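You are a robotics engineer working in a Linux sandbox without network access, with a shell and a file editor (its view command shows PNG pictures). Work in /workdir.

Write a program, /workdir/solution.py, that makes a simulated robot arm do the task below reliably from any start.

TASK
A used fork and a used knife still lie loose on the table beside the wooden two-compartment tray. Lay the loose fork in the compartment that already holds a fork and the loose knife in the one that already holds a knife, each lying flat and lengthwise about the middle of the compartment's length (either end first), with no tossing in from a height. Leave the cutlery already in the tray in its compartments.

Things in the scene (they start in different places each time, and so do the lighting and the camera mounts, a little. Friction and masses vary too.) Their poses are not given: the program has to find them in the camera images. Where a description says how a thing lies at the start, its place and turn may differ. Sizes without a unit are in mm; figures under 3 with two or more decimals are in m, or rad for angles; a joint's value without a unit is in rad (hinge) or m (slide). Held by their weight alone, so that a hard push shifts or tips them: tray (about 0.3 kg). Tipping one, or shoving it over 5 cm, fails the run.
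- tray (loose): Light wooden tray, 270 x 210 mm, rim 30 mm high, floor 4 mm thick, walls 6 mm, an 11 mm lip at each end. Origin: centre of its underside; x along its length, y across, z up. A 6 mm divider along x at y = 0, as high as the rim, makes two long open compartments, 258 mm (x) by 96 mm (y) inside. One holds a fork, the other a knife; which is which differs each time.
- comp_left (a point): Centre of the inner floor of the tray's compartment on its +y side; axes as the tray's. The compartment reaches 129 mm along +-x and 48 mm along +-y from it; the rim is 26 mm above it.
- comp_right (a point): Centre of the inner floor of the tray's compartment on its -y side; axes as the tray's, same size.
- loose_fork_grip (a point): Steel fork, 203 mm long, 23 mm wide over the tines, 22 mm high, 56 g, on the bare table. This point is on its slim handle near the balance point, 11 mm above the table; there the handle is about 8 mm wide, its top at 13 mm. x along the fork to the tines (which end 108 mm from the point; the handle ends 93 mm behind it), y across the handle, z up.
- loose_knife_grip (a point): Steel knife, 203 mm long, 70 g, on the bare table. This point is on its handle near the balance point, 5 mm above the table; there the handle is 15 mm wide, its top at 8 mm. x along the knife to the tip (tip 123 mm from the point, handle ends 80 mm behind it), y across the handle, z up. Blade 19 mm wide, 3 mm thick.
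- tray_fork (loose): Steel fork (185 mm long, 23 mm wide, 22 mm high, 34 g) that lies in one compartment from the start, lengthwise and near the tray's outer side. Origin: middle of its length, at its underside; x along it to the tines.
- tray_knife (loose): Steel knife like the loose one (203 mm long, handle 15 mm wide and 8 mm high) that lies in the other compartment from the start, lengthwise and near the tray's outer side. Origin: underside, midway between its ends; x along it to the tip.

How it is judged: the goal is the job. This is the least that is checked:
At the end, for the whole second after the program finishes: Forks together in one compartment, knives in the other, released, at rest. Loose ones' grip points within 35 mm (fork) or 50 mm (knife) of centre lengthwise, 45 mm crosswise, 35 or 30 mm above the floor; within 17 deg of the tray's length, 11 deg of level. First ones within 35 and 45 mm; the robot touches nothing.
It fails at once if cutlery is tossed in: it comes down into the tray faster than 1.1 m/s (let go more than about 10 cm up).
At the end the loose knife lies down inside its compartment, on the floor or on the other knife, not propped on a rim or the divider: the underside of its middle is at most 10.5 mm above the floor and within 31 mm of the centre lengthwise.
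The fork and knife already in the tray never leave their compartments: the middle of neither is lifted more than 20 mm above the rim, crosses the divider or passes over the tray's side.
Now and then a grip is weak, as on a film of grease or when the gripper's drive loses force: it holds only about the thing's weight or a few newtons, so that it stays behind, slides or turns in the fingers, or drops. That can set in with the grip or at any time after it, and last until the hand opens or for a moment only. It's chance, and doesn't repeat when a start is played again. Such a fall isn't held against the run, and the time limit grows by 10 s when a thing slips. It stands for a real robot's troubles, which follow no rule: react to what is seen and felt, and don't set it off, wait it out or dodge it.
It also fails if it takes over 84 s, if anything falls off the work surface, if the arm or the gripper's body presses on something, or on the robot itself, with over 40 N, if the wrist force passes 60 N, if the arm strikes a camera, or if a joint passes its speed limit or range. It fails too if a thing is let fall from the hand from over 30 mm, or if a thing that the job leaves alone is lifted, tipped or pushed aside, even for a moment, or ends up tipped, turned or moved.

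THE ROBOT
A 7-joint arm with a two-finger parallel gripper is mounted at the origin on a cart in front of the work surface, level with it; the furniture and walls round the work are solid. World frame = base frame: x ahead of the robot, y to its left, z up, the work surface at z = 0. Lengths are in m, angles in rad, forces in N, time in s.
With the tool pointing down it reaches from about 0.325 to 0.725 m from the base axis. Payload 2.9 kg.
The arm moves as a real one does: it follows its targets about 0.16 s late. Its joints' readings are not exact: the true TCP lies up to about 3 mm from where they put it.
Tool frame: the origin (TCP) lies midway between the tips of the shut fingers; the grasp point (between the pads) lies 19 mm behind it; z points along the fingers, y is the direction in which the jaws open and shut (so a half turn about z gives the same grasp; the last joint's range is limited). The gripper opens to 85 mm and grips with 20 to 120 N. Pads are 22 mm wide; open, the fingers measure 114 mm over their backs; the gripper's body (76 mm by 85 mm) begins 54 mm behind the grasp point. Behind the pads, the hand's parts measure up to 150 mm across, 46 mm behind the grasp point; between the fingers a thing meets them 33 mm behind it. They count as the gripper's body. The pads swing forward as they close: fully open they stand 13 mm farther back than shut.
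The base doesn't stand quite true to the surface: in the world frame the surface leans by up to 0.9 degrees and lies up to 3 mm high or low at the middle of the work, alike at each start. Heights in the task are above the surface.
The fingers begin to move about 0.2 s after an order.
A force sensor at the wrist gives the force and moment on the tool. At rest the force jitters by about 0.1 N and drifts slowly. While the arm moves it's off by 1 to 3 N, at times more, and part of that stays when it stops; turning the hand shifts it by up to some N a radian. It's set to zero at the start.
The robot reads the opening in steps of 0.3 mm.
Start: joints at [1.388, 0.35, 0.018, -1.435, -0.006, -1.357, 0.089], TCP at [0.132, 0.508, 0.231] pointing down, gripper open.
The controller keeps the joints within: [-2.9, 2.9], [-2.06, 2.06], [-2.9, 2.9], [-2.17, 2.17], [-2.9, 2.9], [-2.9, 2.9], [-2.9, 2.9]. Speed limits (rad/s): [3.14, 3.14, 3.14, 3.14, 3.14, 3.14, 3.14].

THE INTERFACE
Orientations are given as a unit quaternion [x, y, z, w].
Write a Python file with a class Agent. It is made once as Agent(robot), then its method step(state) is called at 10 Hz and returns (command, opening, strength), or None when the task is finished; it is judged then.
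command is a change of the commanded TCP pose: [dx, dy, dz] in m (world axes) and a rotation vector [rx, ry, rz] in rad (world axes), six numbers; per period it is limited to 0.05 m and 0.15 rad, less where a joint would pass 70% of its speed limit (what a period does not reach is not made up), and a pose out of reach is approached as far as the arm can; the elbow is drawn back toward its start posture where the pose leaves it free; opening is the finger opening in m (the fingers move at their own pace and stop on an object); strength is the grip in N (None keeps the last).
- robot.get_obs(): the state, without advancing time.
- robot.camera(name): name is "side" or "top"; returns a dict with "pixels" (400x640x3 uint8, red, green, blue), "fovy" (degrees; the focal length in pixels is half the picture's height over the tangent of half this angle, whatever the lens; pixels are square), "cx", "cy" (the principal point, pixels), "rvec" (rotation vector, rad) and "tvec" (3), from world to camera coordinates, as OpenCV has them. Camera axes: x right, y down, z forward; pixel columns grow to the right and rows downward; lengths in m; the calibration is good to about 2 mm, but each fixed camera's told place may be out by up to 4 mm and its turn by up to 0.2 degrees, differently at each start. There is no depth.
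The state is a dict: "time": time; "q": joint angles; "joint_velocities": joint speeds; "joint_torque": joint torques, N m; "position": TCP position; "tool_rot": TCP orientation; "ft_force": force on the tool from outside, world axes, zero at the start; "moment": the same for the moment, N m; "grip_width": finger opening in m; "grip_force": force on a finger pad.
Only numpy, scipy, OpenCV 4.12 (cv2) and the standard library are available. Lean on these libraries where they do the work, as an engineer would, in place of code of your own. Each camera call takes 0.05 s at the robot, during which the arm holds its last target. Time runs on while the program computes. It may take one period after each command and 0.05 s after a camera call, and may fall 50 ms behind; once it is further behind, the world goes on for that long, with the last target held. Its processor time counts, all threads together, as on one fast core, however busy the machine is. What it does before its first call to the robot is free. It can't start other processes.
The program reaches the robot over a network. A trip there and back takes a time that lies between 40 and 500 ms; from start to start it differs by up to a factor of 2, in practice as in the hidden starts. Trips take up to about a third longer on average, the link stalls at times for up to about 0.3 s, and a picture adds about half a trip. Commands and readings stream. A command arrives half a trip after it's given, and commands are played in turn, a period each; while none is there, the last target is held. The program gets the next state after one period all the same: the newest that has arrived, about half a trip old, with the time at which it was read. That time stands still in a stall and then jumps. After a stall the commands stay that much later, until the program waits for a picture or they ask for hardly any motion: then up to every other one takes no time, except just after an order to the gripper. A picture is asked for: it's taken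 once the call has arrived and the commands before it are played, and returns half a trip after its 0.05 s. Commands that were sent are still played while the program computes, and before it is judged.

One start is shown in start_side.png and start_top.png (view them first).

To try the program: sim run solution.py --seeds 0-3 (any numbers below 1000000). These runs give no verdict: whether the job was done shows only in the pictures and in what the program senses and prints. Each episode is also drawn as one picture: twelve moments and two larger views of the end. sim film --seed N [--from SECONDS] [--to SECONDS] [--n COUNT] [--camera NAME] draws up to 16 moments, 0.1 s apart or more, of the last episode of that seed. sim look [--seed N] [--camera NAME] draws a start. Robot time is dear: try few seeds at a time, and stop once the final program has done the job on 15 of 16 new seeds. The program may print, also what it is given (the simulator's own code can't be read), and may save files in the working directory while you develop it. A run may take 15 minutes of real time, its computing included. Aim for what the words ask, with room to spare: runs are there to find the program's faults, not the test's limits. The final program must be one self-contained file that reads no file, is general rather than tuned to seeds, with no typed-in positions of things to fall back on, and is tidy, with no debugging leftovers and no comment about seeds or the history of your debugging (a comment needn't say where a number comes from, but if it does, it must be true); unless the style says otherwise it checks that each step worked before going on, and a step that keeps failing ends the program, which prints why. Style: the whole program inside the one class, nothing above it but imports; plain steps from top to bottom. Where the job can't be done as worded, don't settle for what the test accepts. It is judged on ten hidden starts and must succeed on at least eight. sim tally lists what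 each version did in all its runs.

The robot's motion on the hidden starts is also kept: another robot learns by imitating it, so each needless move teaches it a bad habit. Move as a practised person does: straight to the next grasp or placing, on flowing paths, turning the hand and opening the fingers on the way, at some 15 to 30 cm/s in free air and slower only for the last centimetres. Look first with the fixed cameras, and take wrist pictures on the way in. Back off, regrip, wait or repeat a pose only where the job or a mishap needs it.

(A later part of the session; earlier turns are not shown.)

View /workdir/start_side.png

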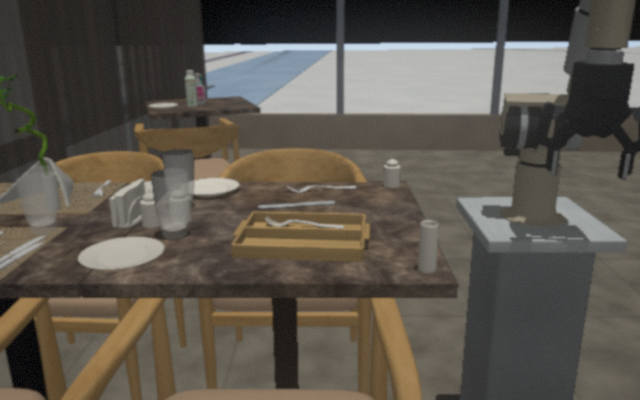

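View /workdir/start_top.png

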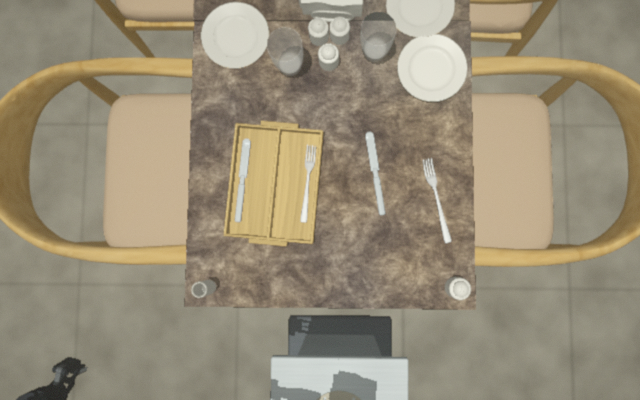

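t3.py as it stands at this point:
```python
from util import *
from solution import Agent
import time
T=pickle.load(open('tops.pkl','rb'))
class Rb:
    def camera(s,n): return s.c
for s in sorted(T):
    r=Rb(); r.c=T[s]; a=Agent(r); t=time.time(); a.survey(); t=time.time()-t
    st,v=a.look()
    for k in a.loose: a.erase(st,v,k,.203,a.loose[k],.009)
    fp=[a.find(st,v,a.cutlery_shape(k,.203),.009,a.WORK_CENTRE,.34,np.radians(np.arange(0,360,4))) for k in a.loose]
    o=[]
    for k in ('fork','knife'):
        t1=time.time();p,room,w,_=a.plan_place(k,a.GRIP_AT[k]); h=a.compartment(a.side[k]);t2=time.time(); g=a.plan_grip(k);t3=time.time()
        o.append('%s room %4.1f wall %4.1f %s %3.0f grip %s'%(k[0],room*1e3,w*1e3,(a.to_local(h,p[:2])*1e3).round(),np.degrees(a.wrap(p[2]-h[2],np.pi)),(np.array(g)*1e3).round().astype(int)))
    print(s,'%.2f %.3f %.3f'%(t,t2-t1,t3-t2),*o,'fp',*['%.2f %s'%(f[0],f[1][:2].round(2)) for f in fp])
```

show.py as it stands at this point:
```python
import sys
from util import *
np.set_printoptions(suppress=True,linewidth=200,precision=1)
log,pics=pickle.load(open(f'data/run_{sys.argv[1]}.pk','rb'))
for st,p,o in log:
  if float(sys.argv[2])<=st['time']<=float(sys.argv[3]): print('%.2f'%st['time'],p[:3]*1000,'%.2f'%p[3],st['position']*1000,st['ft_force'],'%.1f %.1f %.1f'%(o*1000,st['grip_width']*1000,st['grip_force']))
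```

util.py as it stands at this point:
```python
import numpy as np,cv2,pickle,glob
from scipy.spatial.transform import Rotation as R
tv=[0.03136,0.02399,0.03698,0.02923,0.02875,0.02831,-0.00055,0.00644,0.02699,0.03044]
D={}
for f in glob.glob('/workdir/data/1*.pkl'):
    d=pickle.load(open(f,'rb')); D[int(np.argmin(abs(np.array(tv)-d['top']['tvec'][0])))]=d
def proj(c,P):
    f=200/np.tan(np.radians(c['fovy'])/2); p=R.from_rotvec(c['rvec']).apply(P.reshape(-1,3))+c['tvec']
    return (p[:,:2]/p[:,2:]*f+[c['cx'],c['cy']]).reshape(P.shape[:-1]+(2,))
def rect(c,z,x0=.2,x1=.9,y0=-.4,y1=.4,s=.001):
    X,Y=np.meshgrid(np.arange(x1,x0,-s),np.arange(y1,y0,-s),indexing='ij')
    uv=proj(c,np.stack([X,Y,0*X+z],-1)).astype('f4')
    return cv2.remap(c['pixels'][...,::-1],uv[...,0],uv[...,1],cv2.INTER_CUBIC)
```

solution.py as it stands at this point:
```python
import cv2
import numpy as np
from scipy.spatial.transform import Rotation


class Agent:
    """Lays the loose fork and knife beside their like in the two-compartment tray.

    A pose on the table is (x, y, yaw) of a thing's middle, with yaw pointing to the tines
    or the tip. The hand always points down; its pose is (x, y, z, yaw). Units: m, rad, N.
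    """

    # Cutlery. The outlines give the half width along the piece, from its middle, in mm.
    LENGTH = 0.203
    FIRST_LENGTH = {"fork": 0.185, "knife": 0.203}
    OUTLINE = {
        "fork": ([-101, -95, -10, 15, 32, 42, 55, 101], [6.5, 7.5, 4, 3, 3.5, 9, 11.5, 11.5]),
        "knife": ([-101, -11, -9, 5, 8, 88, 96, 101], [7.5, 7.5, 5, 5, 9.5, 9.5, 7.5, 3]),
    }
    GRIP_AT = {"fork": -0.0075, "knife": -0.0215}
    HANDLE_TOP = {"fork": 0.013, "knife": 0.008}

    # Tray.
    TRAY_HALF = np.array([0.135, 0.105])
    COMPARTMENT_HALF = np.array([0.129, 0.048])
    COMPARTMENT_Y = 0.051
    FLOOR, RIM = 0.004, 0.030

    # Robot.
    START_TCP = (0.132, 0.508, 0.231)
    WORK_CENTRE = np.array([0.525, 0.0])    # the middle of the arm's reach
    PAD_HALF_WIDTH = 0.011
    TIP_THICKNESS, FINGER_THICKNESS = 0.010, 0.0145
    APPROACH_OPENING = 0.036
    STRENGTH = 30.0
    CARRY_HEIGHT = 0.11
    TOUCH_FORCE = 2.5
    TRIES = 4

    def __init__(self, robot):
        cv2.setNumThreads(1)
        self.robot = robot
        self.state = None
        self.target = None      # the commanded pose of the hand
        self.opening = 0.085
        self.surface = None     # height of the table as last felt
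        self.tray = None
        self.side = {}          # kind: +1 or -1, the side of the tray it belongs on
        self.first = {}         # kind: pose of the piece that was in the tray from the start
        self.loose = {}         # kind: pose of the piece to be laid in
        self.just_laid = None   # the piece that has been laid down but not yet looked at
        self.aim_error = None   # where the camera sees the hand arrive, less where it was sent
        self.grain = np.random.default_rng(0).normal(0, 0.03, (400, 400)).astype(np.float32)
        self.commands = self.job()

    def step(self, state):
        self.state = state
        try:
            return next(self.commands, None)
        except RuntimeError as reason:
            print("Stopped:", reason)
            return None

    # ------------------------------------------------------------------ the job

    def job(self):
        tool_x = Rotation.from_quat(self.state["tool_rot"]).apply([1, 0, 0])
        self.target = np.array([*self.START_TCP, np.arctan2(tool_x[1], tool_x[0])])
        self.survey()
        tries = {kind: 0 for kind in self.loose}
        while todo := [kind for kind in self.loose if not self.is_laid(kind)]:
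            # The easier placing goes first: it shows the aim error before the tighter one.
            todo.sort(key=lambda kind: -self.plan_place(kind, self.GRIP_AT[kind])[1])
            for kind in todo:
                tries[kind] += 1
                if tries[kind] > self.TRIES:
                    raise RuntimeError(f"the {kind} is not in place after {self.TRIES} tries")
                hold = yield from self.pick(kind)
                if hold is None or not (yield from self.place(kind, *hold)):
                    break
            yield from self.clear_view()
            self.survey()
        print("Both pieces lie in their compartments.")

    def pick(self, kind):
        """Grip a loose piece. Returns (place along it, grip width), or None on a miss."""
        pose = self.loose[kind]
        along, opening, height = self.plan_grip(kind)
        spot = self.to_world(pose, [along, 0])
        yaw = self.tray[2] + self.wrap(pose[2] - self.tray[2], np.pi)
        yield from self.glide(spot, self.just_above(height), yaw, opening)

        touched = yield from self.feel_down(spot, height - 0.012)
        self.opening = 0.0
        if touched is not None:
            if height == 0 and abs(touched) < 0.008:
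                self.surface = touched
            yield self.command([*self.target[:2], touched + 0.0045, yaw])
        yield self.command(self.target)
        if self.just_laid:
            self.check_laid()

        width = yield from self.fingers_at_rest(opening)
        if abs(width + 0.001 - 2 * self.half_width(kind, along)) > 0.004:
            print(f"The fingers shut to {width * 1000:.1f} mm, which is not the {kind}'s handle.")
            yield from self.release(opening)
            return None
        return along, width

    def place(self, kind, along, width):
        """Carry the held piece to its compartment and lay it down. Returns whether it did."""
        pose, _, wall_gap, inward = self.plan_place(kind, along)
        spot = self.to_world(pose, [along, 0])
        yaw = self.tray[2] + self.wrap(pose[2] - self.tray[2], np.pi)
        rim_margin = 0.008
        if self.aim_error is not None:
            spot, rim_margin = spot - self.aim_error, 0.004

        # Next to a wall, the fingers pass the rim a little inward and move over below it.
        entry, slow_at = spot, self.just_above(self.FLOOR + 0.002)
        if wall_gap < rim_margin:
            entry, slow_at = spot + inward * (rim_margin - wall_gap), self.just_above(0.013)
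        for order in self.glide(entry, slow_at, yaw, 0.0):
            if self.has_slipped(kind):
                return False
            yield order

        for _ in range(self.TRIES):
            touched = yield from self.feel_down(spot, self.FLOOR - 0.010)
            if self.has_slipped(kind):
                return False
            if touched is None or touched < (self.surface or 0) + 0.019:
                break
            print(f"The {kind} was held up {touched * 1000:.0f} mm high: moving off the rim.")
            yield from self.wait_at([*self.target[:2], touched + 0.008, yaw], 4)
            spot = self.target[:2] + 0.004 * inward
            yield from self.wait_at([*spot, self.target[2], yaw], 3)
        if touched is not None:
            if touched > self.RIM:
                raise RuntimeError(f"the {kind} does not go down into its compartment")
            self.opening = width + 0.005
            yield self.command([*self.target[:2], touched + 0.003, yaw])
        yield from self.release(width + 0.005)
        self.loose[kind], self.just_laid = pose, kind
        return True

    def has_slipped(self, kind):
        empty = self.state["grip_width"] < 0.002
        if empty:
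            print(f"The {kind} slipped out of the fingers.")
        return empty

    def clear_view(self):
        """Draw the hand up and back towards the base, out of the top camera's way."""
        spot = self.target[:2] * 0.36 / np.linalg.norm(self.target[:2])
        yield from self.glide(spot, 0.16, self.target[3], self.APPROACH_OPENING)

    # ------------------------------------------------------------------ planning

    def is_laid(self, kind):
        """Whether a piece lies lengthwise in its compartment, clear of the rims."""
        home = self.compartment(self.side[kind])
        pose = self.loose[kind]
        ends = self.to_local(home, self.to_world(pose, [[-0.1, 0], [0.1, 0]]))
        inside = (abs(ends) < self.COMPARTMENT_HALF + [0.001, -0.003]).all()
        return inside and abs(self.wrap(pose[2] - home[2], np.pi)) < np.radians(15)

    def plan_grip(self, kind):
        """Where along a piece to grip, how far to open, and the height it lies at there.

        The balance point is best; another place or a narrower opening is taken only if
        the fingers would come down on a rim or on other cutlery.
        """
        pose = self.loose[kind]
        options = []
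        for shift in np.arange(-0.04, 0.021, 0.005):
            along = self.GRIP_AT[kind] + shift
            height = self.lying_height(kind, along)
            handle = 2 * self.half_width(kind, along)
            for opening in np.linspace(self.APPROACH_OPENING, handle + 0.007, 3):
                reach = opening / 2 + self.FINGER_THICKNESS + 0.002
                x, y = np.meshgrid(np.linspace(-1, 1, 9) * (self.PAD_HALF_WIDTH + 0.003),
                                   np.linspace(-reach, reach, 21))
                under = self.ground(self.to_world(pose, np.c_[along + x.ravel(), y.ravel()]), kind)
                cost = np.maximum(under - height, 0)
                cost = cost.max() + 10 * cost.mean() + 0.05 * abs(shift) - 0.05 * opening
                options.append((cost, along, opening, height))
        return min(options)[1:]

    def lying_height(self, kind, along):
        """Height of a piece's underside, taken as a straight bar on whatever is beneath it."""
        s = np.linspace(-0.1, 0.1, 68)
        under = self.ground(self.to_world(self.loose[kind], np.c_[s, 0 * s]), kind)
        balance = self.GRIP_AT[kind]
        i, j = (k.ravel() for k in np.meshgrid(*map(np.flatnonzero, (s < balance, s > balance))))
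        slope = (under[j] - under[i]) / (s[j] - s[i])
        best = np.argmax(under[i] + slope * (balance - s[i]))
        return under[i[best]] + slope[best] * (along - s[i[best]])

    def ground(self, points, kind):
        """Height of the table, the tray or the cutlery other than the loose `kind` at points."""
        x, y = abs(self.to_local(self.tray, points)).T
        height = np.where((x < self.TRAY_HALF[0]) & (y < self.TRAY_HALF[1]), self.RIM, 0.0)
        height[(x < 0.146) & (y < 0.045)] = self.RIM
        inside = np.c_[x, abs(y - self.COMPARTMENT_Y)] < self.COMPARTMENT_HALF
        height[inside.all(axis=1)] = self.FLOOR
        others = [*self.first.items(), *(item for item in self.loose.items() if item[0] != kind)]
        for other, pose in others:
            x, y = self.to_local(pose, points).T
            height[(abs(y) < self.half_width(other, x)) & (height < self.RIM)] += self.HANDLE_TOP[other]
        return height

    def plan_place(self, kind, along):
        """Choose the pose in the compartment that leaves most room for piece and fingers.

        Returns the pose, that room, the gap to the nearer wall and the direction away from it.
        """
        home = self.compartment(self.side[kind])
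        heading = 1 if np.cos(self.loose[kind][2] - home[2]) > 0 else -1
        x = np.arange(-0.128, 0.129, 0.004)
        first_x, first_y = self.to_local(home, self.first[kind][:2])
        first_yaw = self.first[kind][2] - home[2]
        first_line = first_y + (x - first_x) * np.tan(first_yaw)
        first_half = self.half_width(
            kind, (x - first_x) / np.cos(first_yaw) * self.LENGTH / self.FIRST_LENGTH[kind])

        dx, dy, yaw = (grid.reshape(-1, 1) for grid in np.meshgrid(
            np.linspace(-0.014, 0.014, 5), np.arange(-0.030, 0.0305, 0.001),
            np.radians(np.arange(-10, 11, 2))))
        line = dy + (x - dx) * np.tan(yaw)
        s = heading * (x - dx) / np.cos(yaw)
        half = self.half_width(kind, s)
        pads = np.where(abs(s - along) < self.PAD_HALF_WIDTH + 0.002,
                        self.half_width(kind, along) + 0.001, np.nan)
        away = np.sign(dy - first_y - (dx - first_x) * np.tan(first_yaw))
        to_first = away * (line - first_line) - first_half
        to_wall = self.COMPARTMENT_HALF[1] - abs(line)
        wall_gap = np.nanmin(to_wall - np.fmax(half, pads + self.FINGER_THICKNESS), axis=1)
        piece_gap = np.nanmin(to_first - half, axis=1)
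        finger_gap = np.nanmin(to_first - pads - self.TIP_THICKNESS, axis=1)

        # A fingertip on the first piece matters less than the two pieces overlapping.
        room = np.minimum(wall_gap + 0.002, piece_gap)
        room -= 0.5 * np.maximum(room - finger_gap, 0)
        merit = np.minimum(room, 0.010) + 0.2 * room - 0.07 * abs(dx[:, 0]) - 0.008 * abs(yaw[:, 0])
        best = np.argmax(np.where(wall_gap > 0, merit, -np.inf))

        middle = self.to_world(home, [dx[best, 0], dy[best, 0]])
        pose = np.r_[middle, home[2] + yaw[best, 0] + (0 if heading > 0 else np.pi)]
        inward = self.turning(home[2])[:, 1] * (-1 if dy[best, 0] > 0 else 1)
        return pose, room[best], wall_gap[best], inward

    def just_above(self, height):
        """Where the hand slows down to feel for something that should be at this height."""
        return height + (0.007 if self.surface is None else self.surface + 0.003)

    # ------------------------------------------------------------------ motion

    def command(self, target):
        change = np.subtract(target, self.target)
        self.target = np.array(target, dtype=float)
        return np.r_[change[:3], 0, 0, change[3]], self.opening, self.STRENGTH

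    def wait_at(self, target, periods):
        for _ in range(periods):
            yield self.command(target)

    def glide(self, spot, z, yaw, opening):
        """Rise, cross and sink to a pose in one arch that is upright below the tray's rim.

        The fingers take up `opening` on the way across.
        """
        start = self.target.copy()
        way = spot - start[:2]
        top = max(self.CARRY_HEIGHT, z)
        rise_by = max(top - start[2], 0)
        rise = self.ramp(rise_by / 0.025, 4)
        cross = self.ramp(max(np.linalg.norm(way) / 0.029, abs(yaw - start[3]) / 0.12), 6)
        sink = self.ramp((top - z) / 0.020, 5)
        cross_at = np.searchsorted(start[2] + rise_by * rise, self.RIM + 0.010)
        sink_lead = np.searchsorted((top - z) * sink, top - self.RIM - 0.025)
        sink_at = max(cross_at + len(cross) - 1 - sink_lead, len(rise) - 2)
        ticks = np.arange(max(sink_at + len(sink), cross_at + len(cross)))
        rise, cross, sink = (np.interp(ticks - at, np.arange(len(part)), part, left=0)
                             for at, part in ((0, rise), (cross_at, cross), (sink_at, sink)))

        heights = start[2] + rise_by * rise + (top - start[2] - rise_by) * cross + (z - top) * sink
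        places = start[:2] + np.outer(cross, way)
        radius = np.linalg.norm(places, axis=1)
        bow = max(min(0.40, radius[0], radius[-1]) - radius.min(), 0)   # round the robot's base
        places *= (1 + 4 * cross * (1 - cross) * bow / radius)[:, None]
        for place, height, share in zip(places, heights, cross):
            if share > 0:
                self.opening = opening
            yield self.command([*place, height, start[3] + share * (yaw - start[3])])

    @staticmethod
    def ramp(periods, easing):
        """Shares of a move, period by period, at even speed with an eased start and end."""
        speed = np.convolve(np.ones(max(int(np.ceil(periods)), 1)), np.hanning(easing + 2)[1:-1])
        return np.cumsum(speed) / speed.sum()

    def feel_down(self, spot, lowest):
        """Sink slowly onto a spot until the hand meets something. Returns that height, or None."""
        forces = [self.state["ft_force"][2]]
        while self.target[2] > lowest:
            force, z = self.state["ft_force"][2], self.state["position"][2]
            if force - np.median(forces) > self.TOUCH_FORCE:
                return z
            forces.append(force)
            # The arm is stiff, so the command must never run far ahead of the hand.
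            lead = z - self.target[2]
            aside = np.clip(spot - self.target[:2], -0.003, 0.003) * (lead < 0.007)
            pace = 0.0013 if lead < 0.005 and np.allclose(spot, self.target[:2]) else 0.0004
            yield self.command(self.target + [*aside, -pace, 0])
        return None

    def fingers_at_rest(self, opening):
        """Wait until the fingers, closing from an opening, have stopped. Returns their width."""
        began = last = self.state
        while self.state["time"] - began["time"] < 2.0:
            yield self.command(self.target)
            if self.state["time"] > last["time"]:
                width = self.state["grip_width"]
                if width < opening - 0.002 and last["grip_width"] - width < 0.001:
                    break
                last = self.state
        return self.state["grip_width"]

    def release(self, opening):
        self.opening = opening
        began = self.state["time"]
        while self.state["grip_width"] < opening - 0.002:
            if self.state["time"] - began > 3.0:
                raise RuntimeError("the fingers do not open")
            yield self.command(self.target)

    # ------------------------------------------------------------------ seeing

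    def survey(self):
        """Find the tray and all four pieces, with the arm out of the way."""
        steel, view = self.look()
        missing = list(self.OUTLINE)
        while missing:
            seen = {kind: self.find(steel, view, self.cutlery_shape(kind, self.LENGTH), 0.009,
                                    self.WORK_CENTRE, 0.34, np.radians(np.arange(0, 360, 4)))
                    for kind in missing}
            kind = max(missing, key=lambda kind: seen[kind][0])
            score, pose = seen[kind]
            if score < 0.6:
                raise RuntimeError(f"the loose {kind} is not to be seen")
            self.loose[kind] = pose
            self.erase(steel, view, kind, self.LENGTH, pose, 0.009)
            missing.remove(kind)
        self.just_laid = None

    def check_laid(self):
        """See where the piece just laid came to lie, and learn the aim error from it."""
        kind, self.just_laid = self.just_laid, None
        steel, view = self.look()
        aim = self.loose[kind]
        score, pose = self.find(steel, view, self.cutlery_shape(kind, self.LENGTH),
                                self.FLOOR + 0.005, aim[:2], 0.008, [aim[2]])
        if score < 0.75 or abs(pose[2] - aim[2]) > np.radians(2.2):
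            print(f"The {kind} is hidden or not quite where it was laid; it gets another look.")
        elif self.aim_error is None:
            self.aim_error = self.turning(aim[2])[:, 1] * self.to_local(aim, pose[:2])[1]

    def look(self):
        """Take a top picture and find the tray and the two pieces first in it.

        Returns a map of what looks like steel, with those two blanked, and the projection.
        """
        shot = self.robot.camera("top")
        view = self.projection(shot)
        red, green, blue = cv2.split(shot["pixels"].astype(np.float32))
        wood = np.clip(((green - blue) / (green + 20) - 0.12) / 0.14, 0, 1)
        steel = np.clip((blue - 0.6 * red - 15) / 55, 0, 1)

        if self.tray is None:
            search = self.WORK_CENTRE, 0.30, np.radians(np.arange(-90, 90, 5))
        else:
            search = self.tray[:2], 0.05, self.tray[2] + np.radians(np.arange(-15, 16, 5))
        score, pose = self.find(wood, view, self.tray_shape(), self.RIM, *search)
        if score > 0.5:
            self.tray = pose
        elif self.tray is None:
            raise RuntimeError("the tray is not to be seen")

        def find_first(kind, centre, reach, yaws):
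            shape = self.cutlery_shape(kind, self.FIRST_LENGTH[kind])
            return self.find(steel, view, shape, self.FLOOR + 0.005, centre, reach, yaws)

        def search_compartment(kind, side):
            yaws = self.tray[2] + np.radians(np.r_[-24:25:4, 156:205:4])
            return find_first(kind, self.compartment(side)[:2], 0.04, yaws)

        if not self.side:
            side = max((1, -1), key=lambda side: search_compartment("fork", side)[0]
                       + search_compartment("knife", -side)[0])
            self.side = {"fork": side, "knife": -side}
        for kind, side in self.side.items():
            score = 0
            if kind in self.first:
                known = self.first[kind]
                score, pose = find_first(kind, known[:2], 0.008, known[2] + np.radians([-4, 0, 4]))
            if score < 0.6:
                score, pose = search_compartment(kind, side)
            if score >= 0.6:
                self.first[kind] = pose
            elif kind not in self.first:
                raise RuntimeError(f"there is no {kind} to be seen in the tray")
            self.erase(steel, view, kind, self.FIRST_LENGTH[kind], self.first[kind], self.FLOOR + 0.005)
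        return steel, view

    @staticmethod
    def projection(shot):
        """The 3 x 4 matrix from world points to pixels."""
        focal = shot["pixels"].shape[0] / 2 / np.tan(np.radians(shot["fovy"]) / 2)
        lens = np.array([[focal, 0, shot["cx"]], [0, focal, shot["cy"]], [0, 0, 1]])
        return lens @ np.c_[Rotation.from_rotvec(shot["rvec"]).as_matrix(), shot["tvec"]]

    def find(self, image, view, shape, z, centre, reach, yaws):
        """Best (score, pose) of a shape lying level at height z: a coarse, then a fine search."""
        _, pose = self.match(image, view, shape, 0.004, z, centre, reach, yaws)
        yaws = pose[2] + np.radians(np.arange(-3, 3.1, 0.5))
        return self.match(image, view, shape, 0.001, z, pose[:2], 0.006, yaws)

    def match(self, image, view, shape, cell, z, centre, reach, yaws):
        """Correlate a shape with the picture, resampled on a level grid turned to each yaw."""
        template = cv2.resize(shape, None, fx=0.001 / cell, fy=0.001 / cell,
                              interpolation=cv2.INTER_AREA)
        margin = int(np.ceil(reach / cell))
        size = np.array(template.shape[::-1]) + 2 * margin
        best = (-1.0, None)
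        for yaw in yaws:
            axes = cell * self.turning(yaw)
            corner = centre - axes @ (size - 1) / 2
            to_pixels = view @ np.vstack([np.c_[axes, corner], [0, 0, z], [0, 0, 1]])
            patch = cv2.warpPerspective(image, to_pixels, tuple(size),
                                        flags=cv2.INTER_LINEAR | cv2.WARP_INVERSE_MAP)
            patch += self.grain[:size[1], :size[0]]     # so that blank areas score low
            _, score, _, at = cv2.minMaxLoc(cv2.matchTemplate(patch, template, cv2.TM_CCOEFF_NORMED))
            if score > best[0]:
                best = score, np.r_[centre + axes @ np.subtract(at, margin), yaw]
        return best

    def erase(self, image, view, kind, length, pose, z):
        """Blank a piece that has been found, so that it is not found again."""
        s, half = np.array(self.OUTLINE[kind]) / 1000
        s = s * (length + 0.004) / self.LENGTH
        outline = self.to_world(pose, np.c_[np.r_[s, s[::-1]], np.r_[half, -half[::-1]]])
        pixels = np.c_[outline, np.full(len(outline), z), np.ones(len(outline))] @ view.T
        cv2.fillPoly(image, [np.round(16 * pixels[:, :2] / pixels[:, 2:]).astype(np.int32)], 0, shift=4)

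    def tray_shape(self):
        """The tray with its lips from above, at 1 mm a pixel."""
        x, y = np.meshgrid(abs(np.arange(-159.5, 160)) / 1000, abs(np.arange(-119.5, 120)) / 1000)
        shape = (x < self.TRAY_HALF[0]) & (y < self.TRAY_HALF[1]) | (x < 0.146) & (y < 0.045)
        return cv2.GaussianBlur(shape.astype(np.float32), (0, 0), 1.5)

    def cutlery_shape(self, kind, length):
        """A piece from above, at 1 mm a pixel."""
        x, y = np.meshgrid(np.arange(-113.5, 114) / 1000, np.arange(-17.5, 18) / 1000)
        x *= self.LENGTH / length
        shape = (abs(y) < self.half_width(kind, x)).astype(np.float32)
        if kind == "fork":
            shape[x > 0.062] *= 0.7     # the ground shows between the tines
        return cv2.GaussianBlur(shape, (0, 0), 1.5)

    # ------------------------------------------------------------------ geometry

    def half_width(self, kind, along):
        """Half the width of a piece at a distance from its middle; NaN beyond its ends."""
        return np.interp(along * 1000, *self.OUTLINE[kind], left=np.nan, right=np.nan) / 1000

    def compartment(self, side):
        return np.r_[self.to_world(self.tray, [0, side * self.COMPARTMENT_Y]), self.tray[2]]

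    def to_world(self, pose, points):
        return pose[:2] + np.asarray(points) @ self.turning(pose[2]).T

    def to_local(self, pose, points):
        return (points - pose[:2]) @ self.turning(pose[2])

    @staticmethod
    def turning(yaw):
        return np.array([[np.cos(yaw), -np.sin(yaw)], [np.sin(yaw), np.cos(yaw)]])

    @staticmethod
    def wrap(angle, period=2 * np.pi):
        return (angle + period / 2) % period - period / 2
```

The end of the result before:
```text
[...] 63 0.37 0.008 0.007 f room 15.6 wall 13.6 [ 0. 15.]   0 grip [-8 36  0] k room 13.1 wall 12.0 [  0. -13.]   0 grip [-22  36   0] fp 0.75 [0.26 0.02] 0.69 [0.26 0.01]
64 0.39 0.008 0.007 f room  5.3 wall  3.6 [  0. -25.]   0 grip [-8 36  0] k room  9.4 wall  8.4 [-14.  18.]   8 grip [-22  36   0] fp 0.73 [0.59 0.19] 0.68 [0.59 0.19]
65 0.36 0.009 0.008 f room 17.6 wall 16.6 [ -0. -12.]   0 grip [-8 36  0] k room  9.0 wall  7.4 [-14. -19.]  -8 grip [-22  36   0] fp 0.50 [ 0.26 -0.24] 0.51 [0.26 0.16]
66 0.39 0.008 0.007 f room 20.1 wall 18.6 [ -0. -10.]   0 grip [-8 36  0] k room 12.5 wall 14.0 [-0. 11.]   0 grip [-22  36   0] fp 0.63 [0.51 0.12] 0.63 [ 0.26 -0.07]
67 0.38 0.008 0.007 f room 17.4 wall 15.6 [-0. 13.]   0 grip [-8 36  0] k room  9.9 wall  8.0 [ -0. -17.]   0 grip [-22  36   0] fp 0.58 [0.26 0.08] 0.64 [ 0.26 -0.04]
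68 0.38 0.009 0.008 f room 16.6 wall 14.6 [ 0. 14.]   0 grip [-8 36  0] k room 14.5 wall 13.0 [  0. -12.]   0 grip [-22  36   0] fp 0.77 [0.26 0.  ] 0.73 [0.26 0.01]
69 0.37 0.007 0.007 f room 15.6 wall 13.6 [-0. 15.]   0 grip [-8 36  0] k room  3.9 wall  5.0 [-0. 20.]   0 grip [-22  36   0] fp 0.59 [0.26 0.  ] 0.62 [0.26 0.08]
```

```bash
cd /workdir; cat > edlib.py <<'E'
s=open('solution.py').read()
def between(a,b,new):
    global s
    i=s.index(a); j=s.index(b,i); s=s[:i]+new+s[j:]
def rep(a,b):
    global s
    assert s.count(a)==1,a
    s=s.replace(a,b)
def save(): open('solution.py','w').write(s)
E
python3 - <<'E'
from edlib import *
rep("normal(0, 0.03,","normal(0, 0.1,")
rep("""     # so that blank areas score low
            _, score, _, at = cv2.minMaxLoc(cv2.matchTemplate(patch, template, cv2.TM_CCOEFF_NORMED))
""","""     # so that faint streaks score low
            scores = cv2.matchTemplate(patch, template, cv2.TM_CCOEFF_NORMED)
            base = np.linalg.solve(axes, -centre) + margin
            cv2.circle(scores, base.astype(int), int(self.NEAREST_REACH / cell), 0, cv2.FILLED)
            _, score, _, at = cv2.minMaxLoc(scores)
""")
rep("    WORK_CENTRE","    NEAREST_REACH = 0.325\n    WORK_CENTRE")
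rep("        s = s * (length + 0.004) / self.LENGTH\n","        s, half = s * (length + 0.004) / self.LENGTH, half + 0.001\n")
save()
E
python3 t3.py | sed 's/.*fp//' | sort -r | head -5; cat solution.py devtail.py > dev.py; sim run dev.py --seeds 1,5,9,35 2>&1 || true
```

```text
 0.64 [0.53 0.24] 0.56 [0.53 0.24]
 0.52 [0.59 0.19] 0.49 [0.53 0.14]
 0.48 [ 0.26 -0.2 ] 0.39 [ 0.26 -0.25]
 0.47 [ 0.26 -0.21] 0.41 [ 0.26 -0.25]
 0.47 [ 0.26 -0.21] 0.40 [ 0.26 -0.25]
seed 1: ran (20.87 s, 0.82 s of it while the program computed)
  peaks (forces smoothed over 0.04 s; joint_speed as a share of its limit): {'wrist_N': 26.29, 'joint_speed': 0.47}
  printed:
    0.0 tag 569_206
    0.0 knife first [-7.2 -8.1 -7. ] loose [ -52.7 -242.1   12.5] aim 
    0.0 fork first [-11.4   0.6  10.5] loose [-164.7 -336.4   78.5] aim 
    5.2 touch 1.7 at [ 456. -206.] err [-0.1  0.2  4.6] took 0.9 w 35.9
    5.8 grip 5.9 z 3.0 F 4.9
    5.8 place fork room 5.6 wall 4.0
    9.5 touch 9.8 at [586. 136.] err [ 0.5 -0.6  4.1] took 1.2 w 5.9
    12.5 touch -0.1 at [522.   3.] err [-0.3  0.8  4.2] took 0.9 w 35.9
    The fork is hidden or not quite where it was laid; it gets another look.
    12.7 aim_error None
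    13.2 grip 14.0 z 1.3 F 10.2
    13.2 place knife room 4.2 wall 3.0
    16.9 touch 3.4 at [547. 279.] err [ 1.3 -0.5  4.7] took 1.6 w 14.3
    19.0 knife first [-8.  -6.5 -6.5] loose [ 9.6 26.2 -0.5] aim [11.9 20.7 -1.5]
    19.0 fork first [-13.3   4.3  12. ] loose [  7.1 -15.5  10.5] aim [ 14.7 -22.3   9. ]
    Both pieces lie in their compartments.
seed 5: ran (20.92 s, 0.77 s of it while the program computed)
  peaks (forces smoothed over 0.04 s; joint_speed as a share of its limit): {'wrist_N': 25.72, 'joint_speed': 0.23}
  printed:
    0.0 tag 551_111
    0.0 knife first [17.4 -5.5 -8.5] loose [ -31.9 -122.3  -11.5] aim 
    0.0 fork first [-20.   -1.   -1.5] loose [  28.  -396.7   -0.5] aim 
    5.2 touch 0.7 at [ 563. -236.] err [-1.   0.3  2.3] took 0.8 w 35.9
    5.9 grip 6.2 z 4.7 F -0.7
    5.9 place fork room 5.7 wall 4.4
    10.1 touch 5.2 at [557. 186.] err [0.1 0.3 4.4] took 1.5 w 6.2
    13.4 touch 0.6 at [487. -54.] err [-0.   0.8  4.6] took 0.8 w 35.9
    13.6 aim_error [-0. -0.]
    14.1 grip 14.0 z 2.0 F 8.1
    14.1 place knife room 0.7 wall 0.9
    17.2 touch 5.9 at [535.  86.] err [-0.2  0.2  5.2] took 1.5 w 14.0
    19.1 knife first [18.3 -8.5 -5. ] loose [ 8.  24.3 -1. ] aim [ 7.8 22.9 -2.5]
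    19.1 fork first [-19.   -1.   -1.5] loose [-4.8 23.8 -2.5] aim [-6. 23. -2.]
    Both pieces lie in their compartments.
seed 9: ran (20.72 s, 0.82 s of it while the program computed)
  peaks (forces smoothed over 0.04 s; joint_speed as a share of its limit): {'wrist_N': 23.97, 'joint_speed': 0.47}
  printed:
    0.0 tag 557_240
    0.0 knife first [ 18.7 -10.7  -7.5] loose [ -77.6 -308.3    3. ] aim 
    0.0 fork first [ 23.5   5.7 -17.5] loose [  80.2 -272.6   -0.5] aim 
    5.0 touch 0.5 at [ 529. -121.] err [-0.5  0.2  3.4] took 0.9 w 35.9
    5.5 grip 14.0 z 3.2 F -1.1
    5.5 place knife room 6.1 wall 4.6
    9.6 touch 3.5 at [588. 212.] err [-0.3  0.3  4.2] took 1.6 w 14.0
    12.7 touch -1.5 at [647.  26.] err [-0.1 -2.3  4.9] took 0.9 w 35.9
    12.8 aim_error [-0.  0.]
    13.3 grip 6.2 z -0.3 F 13.8
    13.3 place fork room -0.1 wall 0.2
    16.9 touch 3.5 at [534. 265.] err [ 0.1 -0.3  3.7] took 1.4 w 5.9
    18.9 knife first [18.7 -9.7 -7. ] loose [ 7.5 21.6 -3.5] aim [ 7. 22. -4.]
    18.9 fork first [ 22.2   6.1 -17.5] loose [-14.3 -25.5  -4.5] aim [-14. -25.  -6.]
    Both pieces lie in their compartments.
seed 35: ran (21.94 s, 0.82 s of it while the program computed)
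  peaks (forces smoothed over 0.04 s; joint_speed as a share of its limit): {'wrist_N': 21.78, 'joint_speed': 0.24}
  printed:
    0.0 tag 559_212
    0.0 knife first [ 3.1  4.7 11.5] loose [ -22.8 -248.7   17. ] aim 
    0.0 fork first [-22.9  -2.6   5.5] loose [ -10.8 -464.   -26.5] aim 
    5.5 touch 0.2 at [ 596. -196.] err [-1.2  0.3  4.8] took 1.1 w 35.9
    6.2 grip 6.2 z 4.4 F -0.8
    6.2 place fork room 4.5 wall 2.9
    10.4 touch 7.5 at [549. 237.] err [ 0.5 -1.2  5. ] took 1.4 w 6.2
    14.0 touch 0.0 at [557. -97.] err [-0.1  0.3  5. ] took 0.9 w 35.9
    14.2 aim_error [-0.  0.]
    14.9 grip 14.0 z 1.4 F 13.3
    14.9 place knife room 0.5 wall 0.4
    18.4 touch 5.4 at [562. 138.] err [ 0.4 -1.4  3.9] took 1.4 w 14.0
    20.2 knife first [1.5 6.6 9. ] loose [ 13.6 -22.3   6. ] aim [ 13.4 -20.1   5.5]
    20.2 fork first [-22.5   9.6  -4. ] loose [  0.2 -24.4   1. ] aim [  0.2 -24.    1.5]
    Both pieces lie in their compartments.
seed 1 drawn, picture: /workdir/pics/film_18_1.png
seed 5 drawn, picture: /workdir/pics/film_18_5.png
seed 9 drawn, picture: /workdir/pics/film_18_9.png
seed 35 drawn, picture: /workdir/pics/film_18_35.png
4 run
```

```bash
cd /workdir; python3 show.py 559_212 8.3 11.6; echo; python3 show.py 569_206 7.8 10.4;python3 show.py 569_206 14.8 17.6;  cat > ends.py <<'E'
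import sys
from util import *
rows=[]
for t in sys.argv[1:]:
    log,pics=pickle.load(open(f'data/run_{t}.pk','rb')); x,y=[int(v)/1000 for v in t.split('_')[:2]]
    r=[rect(p[1],.01,x-.16,x+.16,y-.14,y+.14,.0008)[:400,:350] for p in pics if p[0]=='top'][:5]
    rows.append(r)
n=max(map(len,rows))
cv2.imwrite('m.png',np.hstack([np.vstack(r+[0*r[0]]*(n-len(r))) for r in rows]))
E
python3 ends.py 569_206 551_111 557_240 559_212
```

View /workdir/m.png

```text
8.33 [549.  234.2  89.7] 0.16 [557.9 140.6 113. ] [-1.4 -0.1 -1.8] 0.0 6.2 29.2
8.43 [548.3 240.4  72.5] 0.16 [555.4 167.8 114.2] [-0.8 -0.  -0.8] 0.0 6.2 29.2
8.53 [548.2 241.9  53.7] 0.17 [552.2 194.4 112.3] [ 0.1  0.5 -0.4] 0.0 6.2 29.2
8.63 [548.2 241.9  36.5] 0.17 [547.4 219.2 105.9] [-1.4  2.8 -0.9] 0.0 6.2 29.2
8.73 [548.2 241.9  24. ] 0.17 [547.7 231.5  93.3] [ 0.3 -0.1 -0.5] 0.0 6.2 29.2
8.83 [548.2 241.9  17.8] 0.17 [550.2 239.8  78.3] [ 0.3 -0.2 -0.2] 0.0 6.2 29.2
8.93 [548.2 241.9  16.2] 0.17 [550.5 244.9  60.9] [-0.9  0.4 -1.9] 0.0 6.2 29.2
9.03 [548.2 241.9  15.8] 0.17 [550.1 246.4  44.5] [-0.3 -0.  -0.3] 0.0 6.2 29.2
9.13 [548.2 241.9  15.4] 0.17 [549.5 245.4  31.4] [-0.1  0.5 -1.2] 0.0 6.2 29.2
9.23 [548.2 241.9  15. ] 0.17 [548.8 243.6  23.1] [-0.6  0.2 -0.3] 0.0 6.2 29.3
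9.33 [548.8 238.9  14.6] 0.17 [549.4 242.8  19.4] [ 0.2  0.  -0.7] 0.0 6.2 29.3
9.43 [548.8 236.8  14.2] 0.17 [549.4 242.   17.7] [-0.1  0.  -0.2] 0.0 6.2 29.3
9.53 [548.8 236.8  12.9] 0.17 [549.1 241.7  16.6] [-0.1  0.1 -0. ] 0.0 6.2 29.3
9.63 [548.8 236.8  11.6] 0.17 [548.7 241.4  15.8] [-0.   0.2 -0.1] 0.0 6.2 29.3
9.73 [548.8 236.8  10.3] 0.17 [548.5 240.1  15.3] [ 0.2 -0.  -0.1] 0.0 6.2 29.3
9.82 [548.8 236.8   9. ] 0.17 [548.4 239.2  14.7] [-0.1 -0.2 -0.1] 0.0 6.2 29.3
9.93 [548.8 236.8   7.7] 0.17 [548.4 238.3  13.4] [-0.1 -0.  -0.2] 0.0 6.2 29.3
10.03 [548.8 236.8   6.4] 0.17 [548.5 237.6  12.1] [ 0.2 -0.  -0.4] 0.0 6.2 29.3
10.13 [548.8 236.8   5.1] 0.17 [548.6 237.   10.7] [-0.2  0.2 -0.3] 0.0 6.2 29.3
10.22 [548.8 236.8   3.8] 0.17 [548.9 236.3   9.6] [-0.1  0.  -0.2] 0.0 6.2 29.3
10.33 [548.8 236.8   2.5] 0.17 [549.2 235.8   8.2] [-0.1 -0.1  0.1] 0.0 6.2 29.3
10.43 [548.8 236.8  10.5] 0.17 [549.3 235.6   7.5] [-0.3 -0.2  4.5] 11.2 6.2 29.7
10.53 [548.8 236.8  10.5] 0.17 [549.3 235.4   7.2] [-0.6 -0.3 10.2] 11.2 6.2 30.2
10.63 [548.8 236.8  10.5] 0.17 [549.4 235.2   6.8] [-2.1 -0.9 15.6] 11.2 6.2 30.6
10.72 [548.8 236.8  10.5] 0.17 [549.4 235.2   6.9] [-1.  -0.5 14.3] 11.2 6.2 30.5
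10.83 [548.8 236.8  14. ] 0.17 [549.2 235.4   6.2] [0.9 0.5 0.1] 11.2 9.8 0.0
10.93 [548.8 236.8  26.4] 0.17 [547.3 234.6   6.3] [0.6 0.  1.3] 11.2 11.3 0.0
11.03 [548.9 235.3  47.8] 0.17 [546.9 234.8   6.3] [0.6 0.1 0.7] 36.0 11.3 0.0
11.13 [549.  229.   72.7] 0.17 [545.8 234.9   6.8] [ 0.1 -0.  -0.5] 36.0 11.3 0.0
11.23 [549.3 215.1  94.1] 0.18 [546.4 235.6  12.9] [ 0.3  0.4 -0.8] 36.0 11.3 0.0
11.33 [549.8 193.6 106.6] 0.20 [547.2 236.   26.1] [ 0.5  0.3 -0.1] 36.0 11.3 0.0
11.43 [550.4 167.3 110. ] 0.22 [547.5 235.5  45.6] [ 0.  -0.1 -0.3] 36.0 14.8 0.0
11.53 [551.1 139.5 110. ] 0.24 [547.5 232.2  65.8] [-0.5 -0.1 -0.7] 36.0 28.2 0.0

7.88 [585.2 140.1  37.7] 0.31 [576.9 125.   97.2] [ 0.2  0.7 -0.2] 0.0 5.9 29.3
7.98 [585.2 140.1  25.4] 0.31 [580.5 134.9  81.7] [-0.5  0.5  0. ] 0.0 5.9 29.3
8.07 [585.2 140.1  19.2] 0.31 [584.3 139.7  68.1] [-0.5  0.9  0.3] 0.0 5.9 29.3
8.18 [585.2 140.1  17.7] 0.31 [586.1 143.   52.1] [-0.1 -0.  -0.6] 0.0 5.9 29.3
8.28 [585.2 140.1  17.3] 0.31 [585.5 144.5  36.5] [-0.7  0.4 -0.5] 0.0 5.9 29.3
8.38 [585.2 140.1  16.9] 0.31 [585.  143.7  27.2] [-0.3  0.1 -0.3] 0.0 5.9 29.3
8.47 [585.7 137.1  16.5] 0.31 [585.1 142.1  21.9] [ 0.   0.2 -1. ] 0.0 5.9 29.3
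8.57 [585.7 136.1  16.1] 0.31 [585.3 140.8  19.5] [-0.   0.  -0.7] 0.0 5.9 29.3
8.68 [585.7 136.1  14.8] 0.31 [585.4 139.7  18.2] [-0.3  0.1 -0.6] 0.0 5.9 29.3
8.78 [585.7 136.1  13.5] 0.31 [585.5 138.   17.1] [ 0.   0.2 -0.6] 0.0 5.9 29.3
8.88 [585.7 136.1  12.2] 0.31 [585.6 136.3  16. ] [-0.3 -0.1 -0.4] 0.0 5.9 29.3
8.98 [585.7 136.1  10.9] 0.31 [585.8 135.   15. ] [-0.3  0.1 -0.6] 0.0 5.9 29.3
9.07 [585.7 136.1   9.6] 0.31 [586.1 134.   14.1] [-0.1 -0.1 -0.6] 0.0 5.9 29.3
9.18 [585.7 136.1   8.3] 0.31 [586.4 133.1  13.2] [ 0.  -0.  -0.2] 0.0 5.9 29.4
9.28 [585.7 136.1   7. ] 0.31 [586.4 134.2  12.4] [-0.1  0.2  0.6] 0.0 5.9 29.4
9.38 [585.7 136.1   5.7] 0.31 [586.3 135.   11.1] [-0.5 -0.6  1.5] 0.0 5.9 29.5
9.47 [585.7 136.1  12.8] 0.31 [586.2 135.5   9.8] [-0.4 -0.7  2.3] 10.9 5.9 29.6
9.57 [585.7 136.1  12.8] 0.31 [586.1 135.8   8.4] [-0.3 -0.4  3. ] 10.9 5.9 29.7
9.68 [585.7 136.1  12.8] 0.31 [586.  136.    7.7] [-0.3 -0.7  2.6] 10.9 5.9 29.7
9.78 [585.7 136.1  12.8] 0.31 [585.7 136.2   7.5] [ 1.1 -0.2  1.2] 10.9 7.4 1.4
9.88 [585.7 136.1  16.1] 0.31 [583.2 136.3   7.5] [-0.5 -0.1 -0.1] 10.9 11.0 0.0
9.97 [585.7 136.1  28.3] 0.31 [584.1 136.4   9.4] [-0.2  0.  -0.3] 10.9 11.0 0.0
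10.08 [585.2 134.9  49.2] 0.31 [584.8 136.4  11.7] [ 0.3 -0.1 -0.1] 36.0 11.0 0.0
10.18 [582.8 129.8  73.5] 0.31 [584.3 136.1  15.2] [ 0.3  0.3 -0.1] 36.0 11.0 0.0
10.28 [577.5 118.8  94.5] 0.31 [581.8 135.1  23.7] [-0.5 -0.9 -0.6] 36.0 11.0 0.0
10.38 [569.3 101.7 106.6] 0.32 [581.6 134.1  40.7] [ 0.5 -0.  -0.2] 36.0 11.6 0.0
14.85 [547.9 273.8  53.5] 0.12 [544.8 240.7 105. ] [0.2 0.4 0.9] 0.0 14.3 22.7
14.95 [547.9 273.8  36.3] 0.12 [544.9 258.4  94.5] [-0.6  0.2 -0.6] 0.0 14.3 22.7
15.05 [547.9 273.8  23.7] 0.12 [546.6 266.8  79.4] [-0.4  0.6 -0.5] 0.0 14.3 22.7
15.14 [547.9 273.8  17.4] 0.12 [549.5 272.3  65. ] [ 0.1  0.  -0. ] 0.0 14.3 22.7
15.24 [547.9 273.8  15.9] 0.12 [550.5 274.1  48.6] [ 0.   0.1 -1.3] 0.0 14.3 22.7
15.34 [547.9 273.8  15.5] 0.12 [550.  274.3  34.3] [-0.  -0.4 -1.5] 0.0 14.3 22.7
15.45 [547.9 273.8  15.1] 0.12 [549.1 274.   23.9] [-0.3 -0.1 -0.9] 0.0 14.3 22.7
15.53 [547.3 276.8  14.7] 0.12 [548.7 274.   19.9] [-0.2  0.2 -1. ] 0.0 14.3 22.7
15.65 [547.3 278.7  14.3] 0.12 [548.4 274.1  17.4] [-0.3 -0.  -0.9] 0.0 14.3 22.7
15.74 [547.3 278.7  13. ] 0.12 [548.2 274.2  16.4] [-0.3  0.2 -0.8] 0.0 14.3 22.7
15.84 [547.3 278.7  11.7] 0.12 [547.8 274.7  15.4] [-0.3 -0.2 -0.8] 0.0 14.3 22.7
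15.94 [547.3 278.7  10.4] 0.12 [547.  275.6  14.2] [ 0.  -0.1 -0.6] 0.0 14.3 22.7
16.04 [547.3 278.7   9.1] 0.12 [546.3 276.9  13. ] [-0.4 -0.1 -0.7] 0.0 14.3 22.7
16.14 [547.3 278.7   7.8] 0.12 [546.2 278.   12. ] [-0.4 -0.2 -0.6] 0.0 14.3 22.7
16.24 [547.3 278.7   6.5] 0.12 [545.7 277.9  10.9] [-0.2 -0.1 -0.4] 0.0 14.3 23.1
16.34 [547.3 278.7   5.2] 0.12 [546.4 278.    9.9] [-0.1 -0.2 -0.4] 0.0 14.3 23.0
16.44 [547.3 278.7   3.9] 0.12 [547.2 278.1   8.9] [-0.1 -0.1 -0.5] 0.0 14.3 22.9
16.54 [547.3 278.7   2.6] 0.12 [547.8 278.1   7.9] [-0.3 -0.4 -0.5] 0.0 14.3 23.1
16.64 [547.3 278.7   1.3] 0.12 [548.4 278.2   6.8] [-0.  -0.1 -0.4] 0.0 14.3 23.0
16.75 [547.3 278.7  -0. ] 0.12 [549.  278.3   5.7] [-0.4 -0.1 -0.2] 0.0 14.3 23.0
16.84 [547.3 278.7  -1.3] 0.12 [548.8 278.1   4.3] [-0.1  0.  -0.7] 0.0 14.3 22.9
16.93 [547.3 278.7   6.4] 0.12 [548.7 278.2   3.4] [-0.1 -0.2  2.7] 19.0 14.3 25.0
17.04 [547.3 278.7   6.4] 0.12 [549.3 278.3   3.3] [-1.3 -1.  11. ] 19.0 14.3 29.1
17.15 [547.3 278.7   6.4] 0.12 [549.8 278.3   3.3] [-0.9 -0.5 12.4] 19.0 14.3 30.0
17.24 [547.3 278.7   6.4] 0.12 [549.7 278.3   3.3] [ 0.3  0.  11.5] 19.0 14.6 23.7
17.35 [547.3 278.7   9.4] 0.12 [550.  276.1   3.3] [ 1.3 -2.1  6.2] 19.0 19.0 4.3
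17.44 [547.3 278.7  20.4] 0.12 [550.  276.1   3.3] [ 1.2 -1.8  6.4] 19.0 19.0 4.0
17.54 [547.3 278.7  39.3] 0.12 [550.  276.1   3.3] [ 1.3 -2.   6.1] 19.0 19.0 4.0
```

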